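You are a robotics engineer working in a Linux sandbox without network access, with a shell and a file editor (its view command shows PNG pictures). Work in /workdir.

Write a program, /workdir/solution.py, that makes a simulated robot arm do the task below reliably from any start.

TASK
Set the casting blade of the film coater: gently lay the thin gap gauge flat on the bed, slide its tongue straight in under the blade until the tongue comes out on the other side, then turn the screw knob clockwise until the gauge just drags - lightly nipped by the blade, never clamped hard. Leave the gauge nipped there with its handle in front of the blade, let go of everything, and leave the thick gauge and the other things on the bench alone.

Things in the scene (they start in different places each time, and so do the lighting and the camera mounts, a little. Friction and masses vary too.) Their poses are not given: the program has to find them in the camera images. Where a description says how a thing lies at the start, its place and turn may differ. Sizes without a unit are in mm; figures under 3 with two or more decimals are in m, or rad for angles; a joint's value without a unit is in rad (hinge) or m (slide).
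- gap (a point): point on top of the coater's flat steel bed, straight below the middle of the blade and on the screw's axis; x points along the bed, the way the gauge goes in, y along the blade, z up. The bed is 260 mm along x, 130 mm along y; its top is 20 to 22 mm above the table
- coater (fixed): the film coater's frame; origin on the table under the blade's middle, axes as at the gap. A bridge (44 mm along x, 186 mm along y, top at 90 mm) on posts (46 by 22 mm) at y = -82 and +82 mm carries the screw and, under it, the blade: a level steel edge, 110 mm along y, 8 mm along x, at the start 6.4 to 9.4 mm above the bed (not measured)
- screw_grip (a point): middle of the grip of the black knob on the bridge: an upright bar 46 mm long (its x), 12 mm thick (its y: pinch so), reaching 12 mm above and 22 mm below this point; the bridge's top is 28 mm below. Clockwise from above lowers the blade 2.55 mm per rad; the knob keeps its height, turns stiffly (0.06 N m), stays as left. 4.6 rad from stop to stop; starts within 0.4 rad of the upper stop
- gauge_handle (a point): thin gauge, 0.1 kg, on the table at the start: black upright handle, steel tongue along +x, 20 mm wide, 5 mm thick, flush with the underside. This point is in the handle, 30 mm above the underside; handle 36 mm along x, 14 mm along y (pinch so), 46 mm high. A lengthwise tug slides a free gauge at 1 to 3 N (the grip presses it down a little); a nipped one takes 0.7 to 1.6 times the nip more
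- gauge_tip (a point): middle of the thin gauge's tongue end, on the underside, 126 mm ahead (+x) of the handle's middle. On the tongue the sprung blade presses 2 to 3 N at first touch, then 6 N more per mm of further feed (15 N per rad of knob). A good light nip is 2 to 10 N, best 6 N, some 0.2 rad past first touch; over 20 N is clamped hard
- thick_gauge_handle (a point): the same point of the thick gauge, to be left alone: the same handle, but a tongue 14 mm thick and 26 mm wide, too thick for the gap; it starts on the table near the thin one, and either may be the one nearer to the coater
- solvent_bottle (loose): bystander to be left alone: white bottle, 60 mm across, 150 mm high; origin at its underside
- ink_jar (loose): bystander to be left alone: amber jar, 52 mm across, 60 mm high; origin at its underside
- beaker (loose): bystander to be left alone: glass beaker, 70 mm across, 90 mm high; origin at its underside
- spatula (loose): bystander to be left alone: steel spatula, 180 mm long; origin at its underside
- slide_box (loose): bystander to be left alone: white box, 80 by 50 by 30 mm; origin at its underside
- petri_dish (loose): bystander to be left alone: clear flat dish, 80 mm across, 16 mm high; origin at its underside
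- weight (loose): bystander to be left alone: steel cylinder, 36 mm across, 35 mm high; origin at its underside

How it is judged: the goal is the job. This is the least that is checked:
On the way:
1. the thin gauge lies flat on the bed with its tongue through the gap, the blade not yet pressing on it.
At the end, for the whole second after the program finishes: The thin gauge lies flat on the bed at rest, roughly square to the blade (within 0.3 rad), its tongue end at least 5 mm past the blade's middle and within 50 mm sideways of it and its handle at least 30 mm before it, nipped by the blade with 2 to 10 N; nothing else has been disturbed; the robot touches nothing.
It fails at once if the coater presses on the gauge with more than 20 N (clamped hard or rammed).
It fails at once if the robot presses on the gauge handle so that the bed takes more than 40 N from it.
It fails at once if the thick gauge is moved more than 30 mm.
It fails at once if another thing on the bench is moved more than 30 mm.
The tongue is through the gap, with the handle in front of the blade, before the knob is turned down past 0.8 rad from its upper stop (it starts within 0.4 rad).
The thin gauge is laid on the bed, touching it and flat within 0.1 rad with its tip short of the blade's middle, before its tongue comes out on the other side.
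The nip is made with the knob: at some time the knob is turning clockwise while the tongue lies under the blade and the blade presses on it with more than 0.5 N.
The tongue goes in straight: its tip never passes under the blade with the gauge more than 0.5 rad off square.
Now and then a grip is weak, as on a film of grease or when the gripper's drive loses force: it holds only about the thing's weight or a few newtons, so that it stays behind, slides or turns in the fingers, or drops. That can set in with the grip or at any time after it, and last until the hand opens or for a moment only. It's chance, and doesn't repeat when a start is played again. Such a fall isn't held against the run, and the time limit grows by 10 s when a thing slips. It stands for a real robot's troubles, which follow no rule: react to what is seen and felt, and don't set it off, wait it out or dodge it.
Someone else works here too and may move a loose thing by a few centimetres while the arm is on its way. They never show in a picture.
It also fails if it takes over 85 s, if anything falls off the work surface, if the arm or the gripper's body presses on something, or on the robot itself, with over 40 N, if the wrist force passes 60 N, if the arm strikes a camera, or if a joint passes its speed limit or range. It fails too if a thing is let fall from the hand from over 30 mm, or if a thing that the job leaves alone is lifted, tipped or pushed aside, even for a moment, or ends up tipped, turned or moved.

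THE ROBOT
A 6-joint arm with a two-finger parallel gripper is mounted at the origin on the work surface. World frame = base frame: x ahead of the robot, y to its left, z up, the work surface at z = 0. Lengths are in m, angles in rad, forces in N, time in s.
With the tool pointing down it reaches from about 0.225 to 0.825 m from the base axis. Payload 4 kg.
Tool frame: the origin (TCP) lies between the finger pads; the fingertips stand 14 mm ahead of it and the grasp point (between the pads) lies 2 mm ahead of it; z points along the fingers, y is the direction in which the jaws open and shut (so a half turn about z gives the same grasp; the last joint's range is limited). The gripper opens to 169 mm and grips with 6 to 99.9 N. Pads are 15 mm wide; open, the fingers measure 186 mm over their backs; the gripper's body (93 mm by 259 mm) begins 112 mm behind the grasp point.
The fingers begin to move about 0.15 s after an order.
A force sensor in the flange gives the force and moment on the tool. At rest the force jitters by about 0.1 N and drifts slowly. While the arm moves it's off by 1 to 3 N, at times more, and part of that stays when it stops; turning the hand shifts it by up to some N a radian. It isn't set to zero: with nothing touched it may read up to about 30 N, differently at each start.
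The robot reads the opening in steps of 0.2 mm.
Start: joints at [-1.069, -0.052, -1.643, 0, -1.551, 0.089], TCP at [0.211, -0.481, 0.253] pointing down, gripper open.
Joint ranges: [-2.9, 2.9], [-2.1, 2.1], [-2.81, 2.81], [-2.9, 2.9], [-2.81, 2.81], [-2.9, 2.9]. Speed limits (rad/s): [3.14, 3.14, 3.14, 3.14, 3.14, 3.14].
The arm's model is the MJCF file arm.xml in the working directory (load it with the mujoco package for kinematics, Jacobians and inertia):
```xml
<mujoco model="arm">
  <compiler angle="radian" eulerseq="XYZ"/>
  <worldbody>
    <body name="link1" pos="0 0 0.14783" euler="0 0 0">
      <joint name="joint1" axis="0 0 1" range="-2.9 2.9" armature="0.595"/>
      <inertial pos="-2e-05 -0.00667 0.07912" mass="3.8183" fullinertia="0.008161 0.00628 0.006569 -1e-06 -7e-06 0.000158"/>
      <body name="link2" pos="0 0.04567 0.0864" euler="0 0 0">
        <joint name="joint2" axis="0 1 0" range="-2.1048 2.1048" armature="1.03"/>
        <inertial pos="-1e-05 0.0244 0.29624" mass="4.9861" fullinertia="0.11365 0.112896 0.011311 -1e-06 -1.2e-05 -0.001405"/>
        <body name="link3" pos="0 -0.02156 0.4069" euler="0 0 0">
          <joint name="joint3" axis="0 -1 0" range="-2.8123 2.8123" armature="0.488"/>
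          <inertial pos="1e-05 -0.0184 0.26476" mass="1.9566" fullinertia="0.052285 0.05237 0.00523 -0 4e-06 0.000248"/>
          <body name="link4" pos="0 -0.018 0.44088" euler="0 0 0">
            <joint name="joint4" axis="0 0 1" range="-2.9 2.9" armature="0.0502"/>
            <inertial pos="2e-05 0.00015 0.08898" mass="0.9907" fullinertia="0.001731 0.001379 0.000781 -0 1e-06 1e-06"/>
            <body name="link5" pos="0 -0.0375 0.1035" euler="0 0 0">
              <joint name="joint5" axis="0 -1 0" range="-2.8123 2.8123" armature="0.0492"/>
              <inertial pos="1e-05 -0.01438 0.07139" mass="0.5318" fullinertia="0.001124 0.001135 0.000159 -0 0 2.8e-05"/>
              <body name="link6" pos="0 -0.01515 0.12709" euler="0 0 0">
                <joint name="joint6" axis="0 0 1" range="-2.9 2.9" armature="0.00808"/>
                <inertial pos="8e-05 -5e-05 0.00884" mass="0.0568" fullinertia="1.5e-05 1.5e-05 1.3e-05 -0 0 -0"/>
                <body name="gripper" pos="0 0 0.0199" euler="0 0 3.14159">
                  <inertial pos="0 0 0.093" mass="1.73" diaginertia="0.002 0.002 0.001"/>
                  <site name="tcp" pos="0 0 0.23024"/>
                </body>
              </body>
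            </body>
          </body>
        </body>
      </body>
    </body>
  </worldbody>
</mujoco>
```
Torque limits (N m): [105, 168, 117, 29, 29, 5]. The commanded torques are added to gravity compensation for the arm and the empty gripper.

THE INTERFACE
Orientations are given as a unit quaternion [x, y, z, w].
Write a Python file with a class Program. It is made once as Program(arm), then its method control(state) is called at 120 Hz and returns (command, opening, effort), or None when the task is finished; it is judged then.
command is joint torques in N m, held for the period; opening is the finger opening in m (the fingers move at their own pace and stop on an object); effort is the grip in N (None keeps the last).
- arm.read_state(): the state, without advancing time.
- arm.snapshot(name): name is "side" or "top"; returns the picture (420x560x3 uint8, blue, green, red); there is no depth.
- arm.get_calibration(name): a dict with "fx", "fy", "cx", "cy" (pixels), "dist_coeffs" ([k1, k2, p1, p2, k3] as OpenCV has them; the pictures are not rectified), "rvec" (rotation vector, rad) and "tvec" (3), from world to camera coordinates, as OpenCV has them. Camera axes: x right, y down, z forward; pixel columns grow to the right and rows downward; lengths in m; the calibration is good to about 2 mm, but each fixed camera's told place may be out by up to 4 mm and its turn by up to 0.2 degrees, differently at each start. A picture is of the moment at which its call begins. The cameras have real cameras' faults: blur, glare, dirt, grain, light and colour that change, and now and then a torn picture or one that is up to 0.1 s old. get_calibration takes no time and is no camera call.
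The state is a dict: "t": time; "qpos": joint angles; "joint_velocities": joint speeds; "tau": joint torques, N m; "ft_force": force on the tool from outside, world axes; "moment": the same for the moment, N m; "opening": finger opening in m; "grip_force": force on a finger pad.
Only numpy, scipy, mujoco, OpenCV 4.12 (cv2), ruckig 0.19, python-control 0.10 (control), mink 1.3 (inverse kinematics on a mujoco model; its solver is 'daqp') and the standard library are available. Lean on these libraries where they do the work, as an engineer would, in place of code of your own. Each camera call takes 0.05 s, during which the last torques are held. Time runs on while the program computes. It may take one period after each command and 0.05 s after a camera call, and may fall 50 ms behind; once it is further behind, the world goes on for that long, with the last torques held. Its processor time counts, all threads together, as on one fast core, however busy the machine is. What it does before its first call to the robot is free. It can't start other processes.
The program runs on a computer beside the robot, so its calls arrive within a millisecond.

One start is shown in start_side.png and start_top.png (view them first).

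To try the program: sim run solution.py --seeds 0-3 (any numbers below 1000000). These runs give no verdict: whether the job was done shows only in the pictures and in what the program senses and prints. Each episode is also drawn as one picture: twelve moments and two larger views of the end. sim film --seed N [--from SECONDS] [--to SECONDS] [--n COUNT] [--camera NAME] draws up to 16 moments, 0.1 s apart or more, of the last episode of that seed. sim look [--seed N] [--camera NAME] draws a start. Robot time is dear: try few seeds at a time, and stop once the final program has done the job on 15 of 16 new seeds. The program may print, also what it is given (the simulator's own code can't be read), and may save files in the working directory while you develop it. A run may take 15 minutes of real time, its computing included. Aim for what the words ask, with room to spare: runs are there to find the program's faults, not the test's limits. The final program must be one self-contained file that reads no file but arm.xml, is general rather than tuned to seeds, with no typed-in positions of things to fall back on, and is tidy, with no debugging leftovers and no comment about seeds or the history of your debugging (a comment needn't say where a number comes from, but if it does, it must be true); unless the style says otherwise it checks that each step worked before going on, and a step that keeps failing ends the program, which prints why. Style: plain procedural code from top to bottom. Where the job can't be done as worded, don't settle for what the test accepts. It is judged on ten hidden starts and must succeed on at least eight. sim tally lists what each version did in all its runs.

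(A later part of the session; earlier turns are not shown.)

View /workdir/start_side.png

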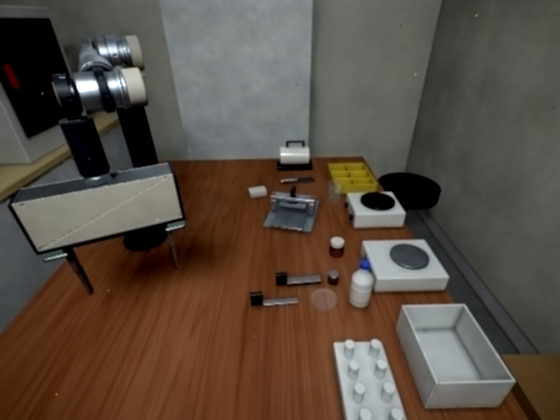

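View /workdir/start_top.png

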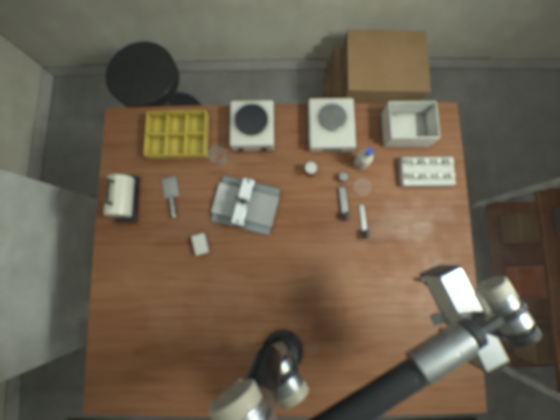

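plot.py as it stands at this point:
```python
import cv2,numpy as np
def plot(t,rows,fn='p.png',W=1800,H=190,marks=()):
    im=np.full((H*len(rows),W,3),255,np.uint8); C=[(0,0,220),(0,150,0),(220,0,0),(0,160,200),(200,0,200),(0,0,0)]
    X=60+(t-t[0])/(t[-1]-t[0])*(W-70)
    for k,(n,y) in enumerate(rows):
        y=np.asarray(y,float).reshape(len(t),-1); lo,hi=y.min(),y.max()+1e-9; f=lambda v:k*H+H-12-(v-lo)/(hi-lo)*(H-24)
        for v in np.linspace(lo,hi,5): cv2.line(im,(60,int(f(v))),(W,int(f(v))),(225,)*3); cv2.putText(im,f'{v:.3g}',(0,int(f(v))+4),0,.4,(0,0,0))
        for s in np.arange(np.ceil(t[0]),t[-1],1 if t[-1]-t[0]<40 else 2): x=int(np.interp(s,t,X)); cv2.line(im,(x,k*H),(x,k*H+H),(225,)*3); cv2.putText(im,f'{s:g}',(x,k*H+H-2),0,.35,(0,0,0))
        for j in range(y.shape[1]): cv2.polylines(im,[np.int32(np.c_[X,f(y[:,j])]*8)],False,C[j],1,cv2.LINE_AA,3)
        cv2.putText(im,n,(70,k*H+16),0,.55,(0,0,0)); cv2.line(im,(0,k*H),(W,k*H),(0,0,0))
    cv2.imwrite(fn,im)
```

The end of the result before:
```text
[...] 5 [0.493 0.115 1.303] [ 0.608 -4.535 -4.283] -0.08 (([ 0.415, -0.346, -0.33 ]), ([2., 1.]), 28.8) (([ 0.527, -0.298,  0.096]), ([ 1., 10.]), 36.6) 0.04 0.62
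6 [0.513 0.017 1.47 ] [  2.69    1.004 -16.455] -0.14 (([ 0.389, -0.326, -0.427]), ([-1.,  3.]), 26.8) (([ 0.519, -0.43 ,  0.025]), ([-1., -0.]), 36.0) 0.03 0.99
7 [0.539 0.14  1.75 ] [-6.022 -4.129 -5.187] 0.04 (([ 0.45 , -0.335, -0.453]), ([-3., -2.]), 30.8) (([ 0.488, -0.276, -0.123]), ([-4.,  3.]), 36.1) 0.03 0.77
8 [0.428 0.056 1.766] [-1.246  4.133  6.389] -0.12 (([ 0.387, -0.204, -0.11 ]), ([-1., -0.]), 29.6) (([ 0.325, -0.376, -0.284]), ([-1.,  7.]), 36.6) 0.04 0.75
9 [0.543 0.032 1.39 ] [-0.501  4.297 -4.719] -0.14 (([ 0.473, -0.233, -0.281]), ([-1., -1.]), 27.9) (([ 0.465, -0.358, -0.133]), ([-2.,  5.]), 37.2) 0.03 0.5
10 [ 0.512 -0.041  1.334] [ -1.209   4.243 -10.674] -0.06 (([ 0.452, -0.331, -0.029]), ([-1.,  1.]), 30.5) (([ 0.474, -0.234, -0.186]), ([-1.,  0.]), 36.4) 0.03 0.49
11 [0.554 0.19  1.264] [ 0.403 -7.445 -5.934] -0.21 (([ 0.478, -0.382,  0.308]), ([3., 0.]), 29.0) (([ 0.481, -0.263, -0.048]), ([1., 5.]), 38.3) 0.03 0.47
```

```bash
cd /workdir; sim run dev.py --seeds 0-1 2>&1 | cut -c1-260
cat > pl.py <<'E'
from plot import *; import pickle,sys
L,V=pickle.load(open(f'logs/{sys.argv[1]}.pkl','rb')); a,b=map(float,sys.argv[2:4]); L=[l for l in L if a<=l['t']<=b]
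g=lambda k:np.array([l[k] for l in L]); t=g('t'); P=g('P'); F=g('F'); y=P[:,3]; c,s=np.cos(y),np.sin(y)
Ft=np.c_[c*F[:,0]+s*F[:,1],c*F[:,1]-s*F[:,0],F[:,2]]; M=g('moment'); M=np.c_[c*M[:,0]+s*M[:,1],c*M[:,1]-s*M[:,0],M[:,2]]
plot(t,[('xy',g('p')[:,:2]-P[0,:2]),('z',np.c_[g('p')[:,2],P[:,2]]),('yaw',y),('perr mm',1e3*(P-g('p'))[:,:3]),('qerr',g('qr')-g('qpos')),('F hand',Ft),('M',M-M[0]),('open',g('opening').clip(0,.045)),('grip',g('grip_force'))])
E
python pl.py 20957 0 90
```

View /workdir/p.png

```text
seed 0: ran (47.81 s, 0.33 s of it while the program computed)
  peaks (forces smoothed over 0.04 s; joint_speed as a share of its limit): {'wrist_N': 14.16, 'joint_speed': 0.81}
  printed:
    [namespace(frame=array([ 0.42398553, -0.26907186,  0.54302317]), side_frame=array([ 0.42184302, -0.27178006,  0.54302317]), width=np.float32(0.02750507)), namespace(frame=array([ 0.51796206, -0.28803429,  0.30674859]), side_frame=array([ 0.51571224, -0.284
    namespace(frame=array([0.61996398, 0.08596861, 1.24162444]), side_frame=array([0.61739423, 0.08044465, 1.23491213]), knob_yaw=np.float64(-0.08745402072002117))
    t 0.6833
    again [ 0.42178228 -0.27152653  0.54302317]
    True 0.013668
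    contact [ 0.56873309 -0.06367255  0.05326743  1.2442441 ] [ 0.56888898 -0.06354843  0.053       1.24162444]
    in True 10.0417
    tug 12.6833
    handle [-0.07875475  0.00191075]
    knob True 0.012036 0.011832 [0.00046886 0.00313351] -0.9874540207200211 17.8417
    tug 20.5833
    handle [-0.08023564  0.00144234]
    knob True 0.011832 0.011832 [-0.0012431   0.00254871] -1.237454020720021 25.4333
    tug 28.2667
    handle [-0.08263621  0.00139715]
    knob True 0.011832 0.011832 [-0.0012431   0.00254871] -1.4874540207200209 33.225
    tug 36.15
    handle [-0.08333432  0.00156891]
    knob True 0.011832 0.011832 [-0.00145023  0.00351047] -1.7374540207200209 41.2167
    tug 44.2417
    log 20957
seed 1: ran (32.91 s, 0.45 s of it while the program computed)
  peaks (forces smoothed over 0.04 s; joint_speed as a share of its limit): {'wrist_N': 10.3, 'joint_speed': 0.82}
  printed:
    [namespace(frame=array([ 0.39391197, -0.2953716 , -0.19032779]), side_frame=array([ 0.39711746, -0.3026884 , -0.19032779]), width=np.float32(0.026101796)), namespace(frame=array([ 0.50905633, -0.38107736, -0.40547336]), side_frame=array([ 0.5111429 , -0.38
    namespace(frame=array([0.51071359, 0.08297002, 1.866683  ]), side_frame=array([0.5123308 , 0.07410174, 1.86522992]), knob_yaw=np.float64(-0.17665585216337953))
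    t 0.775
    again [ 0.39696628 -0.3028252  -0.19032779]
    True 0.013668
    contact [ 0.55656416 -0.06868017  0.05371524  1.87036057] [ 0.55678451 -0.06816393  0.053       1.866683  ]
    in True 10.7917
    tug 13.4417
    handle [-0.08191415 -0.00430067]
    knob True 0.011832 0.011832 [-0.0013973 -0.0027903] -1.0766558540880107 18.6167
    tug 21.3833
    handle [-0.08198627 -0.00374515]
    knob True 0.011832 0.011832 [-0.00117498 -0.00285808] -1.3266558540880105 26.275
    tug 29.1417
    log 2143
seed 0 drawn, picture: /workdir/pics/film_16_0.png
seed 1 drawn, picture: /workdir/pics/film_16_1.png
2 run
```

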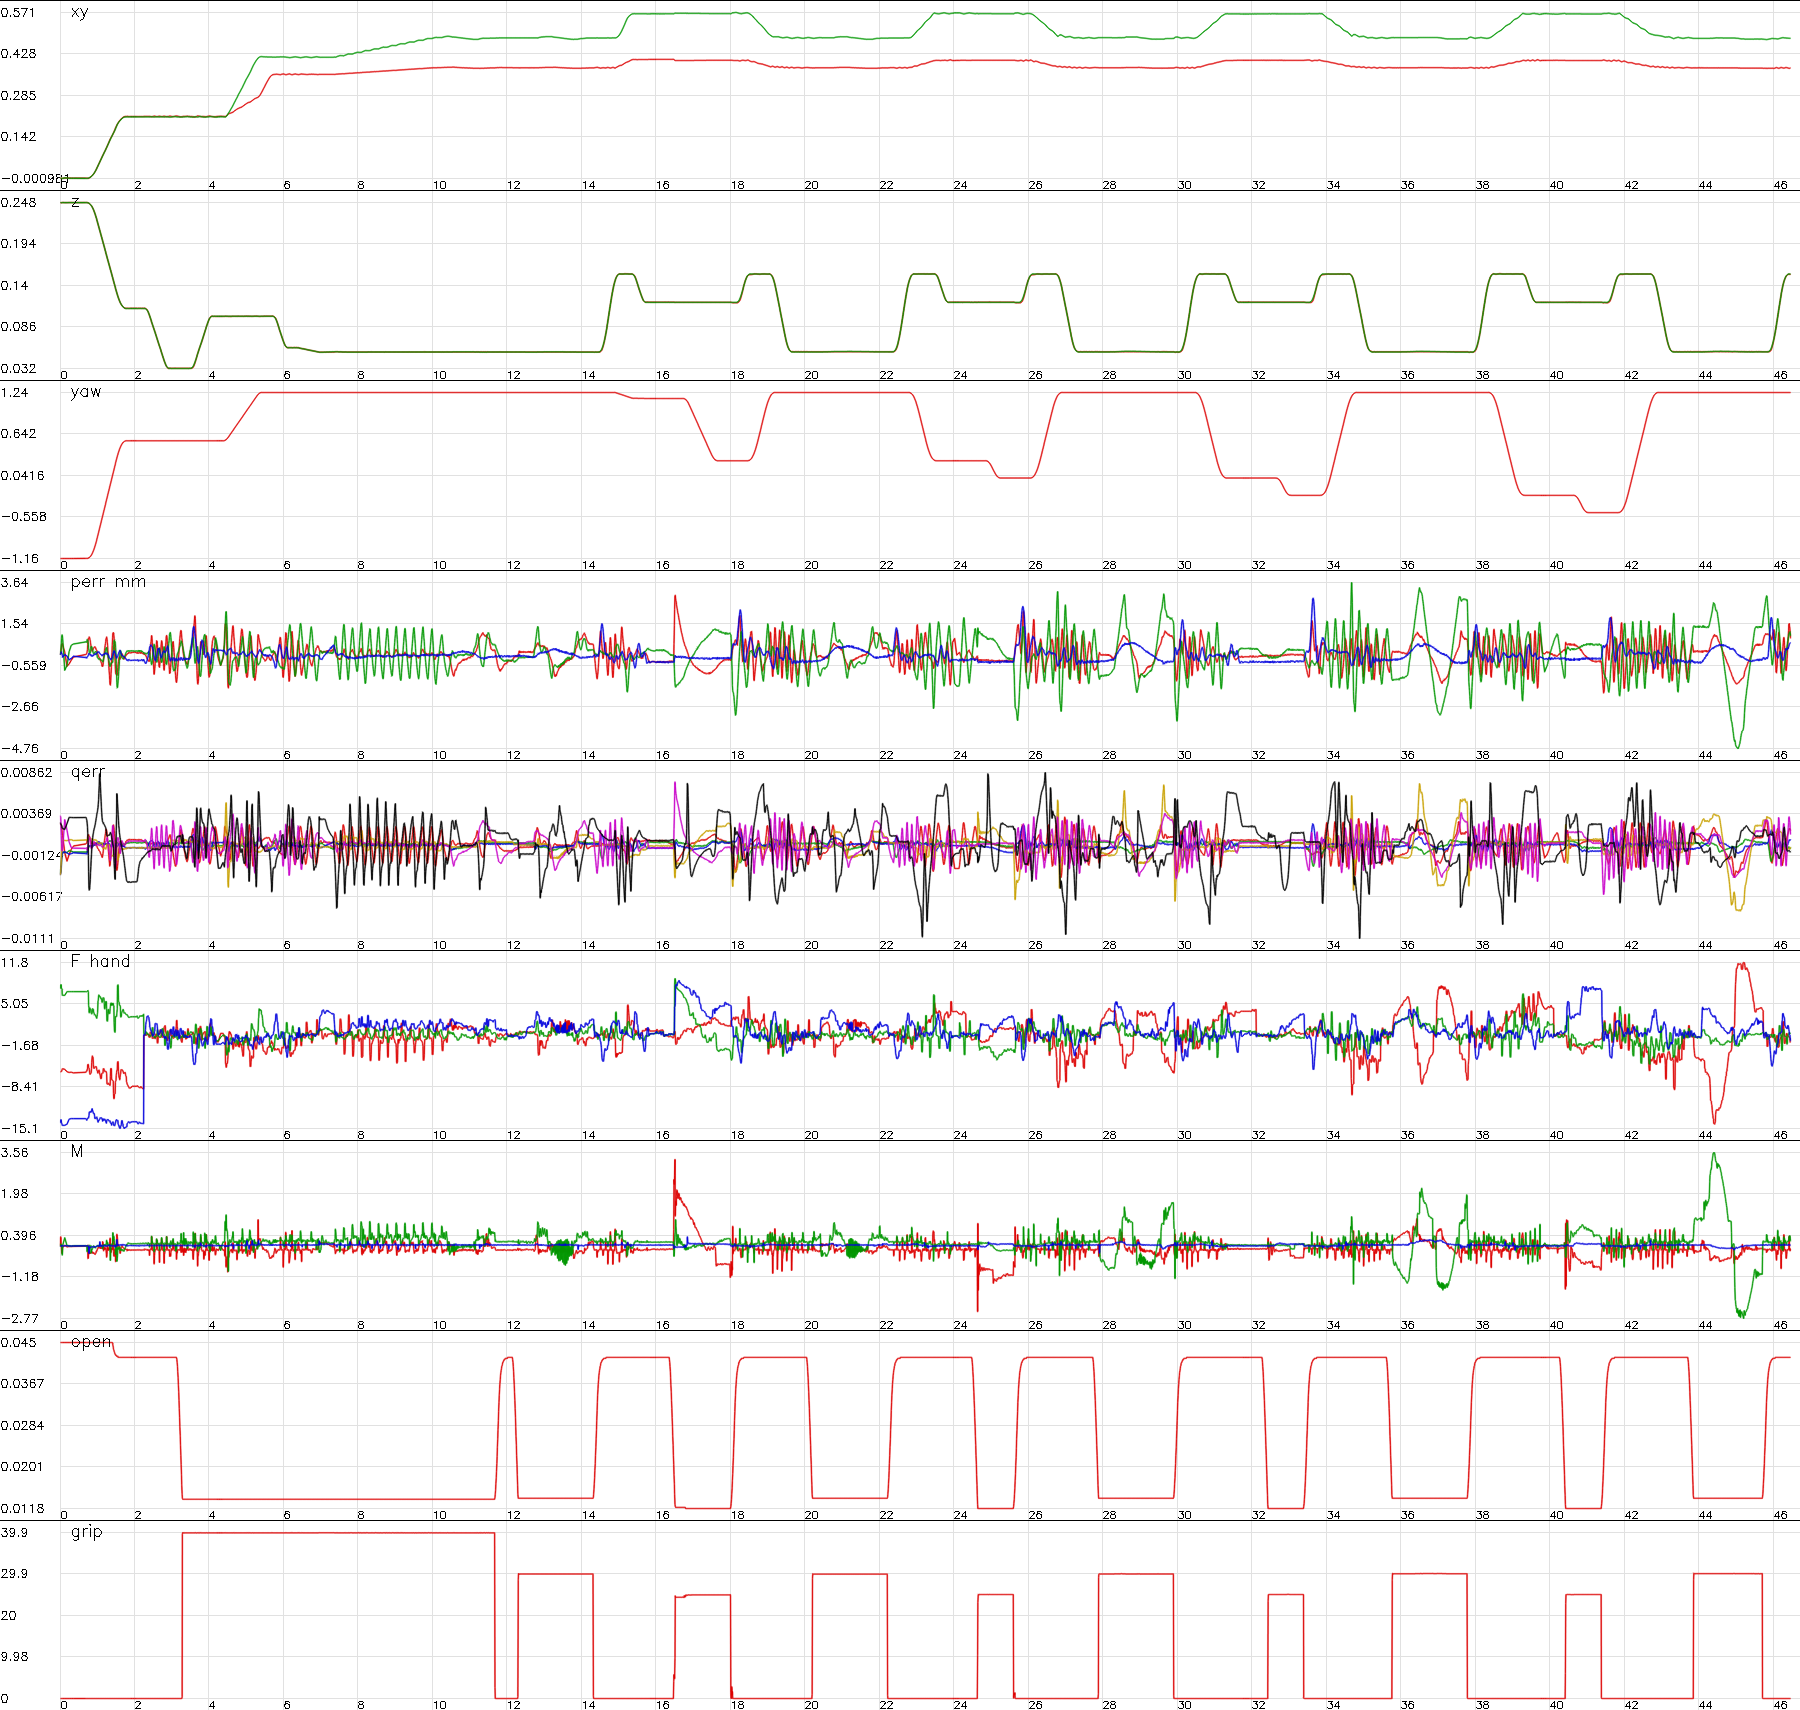

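```bash
cd /workdir; cat > p2.py <<'E'
from plot import *; import pickle,sys
L,V=pickle.load(open(f'logs/20957.pkl','rb')); L=[l for l in L if 5.5<=l['t']<=15]
g=lambda k:np.array([l[k] for l in L]); t=g('t'); v=g('joint_velocities'); q=g('qpos')
I=np.vstack([np.zeros(6),np.cumsum((v[1:]+v[:-1])/2*np.diff(t)[:,None],0)])
plot(t,[(f'j{j+1} q-int(v), qerr',np.c_[(q-q[0]-I)[:,j],(g('qr')-q)[:,j]]*1e3) for j in range(6)]+[('v',v.clip(-.1,.1))])
E
python p2.py; cp p.png p2.png; python pl.py 20957 27 46
```

View /workdir/p2.png

View /workdir/pics/film_16_0.png

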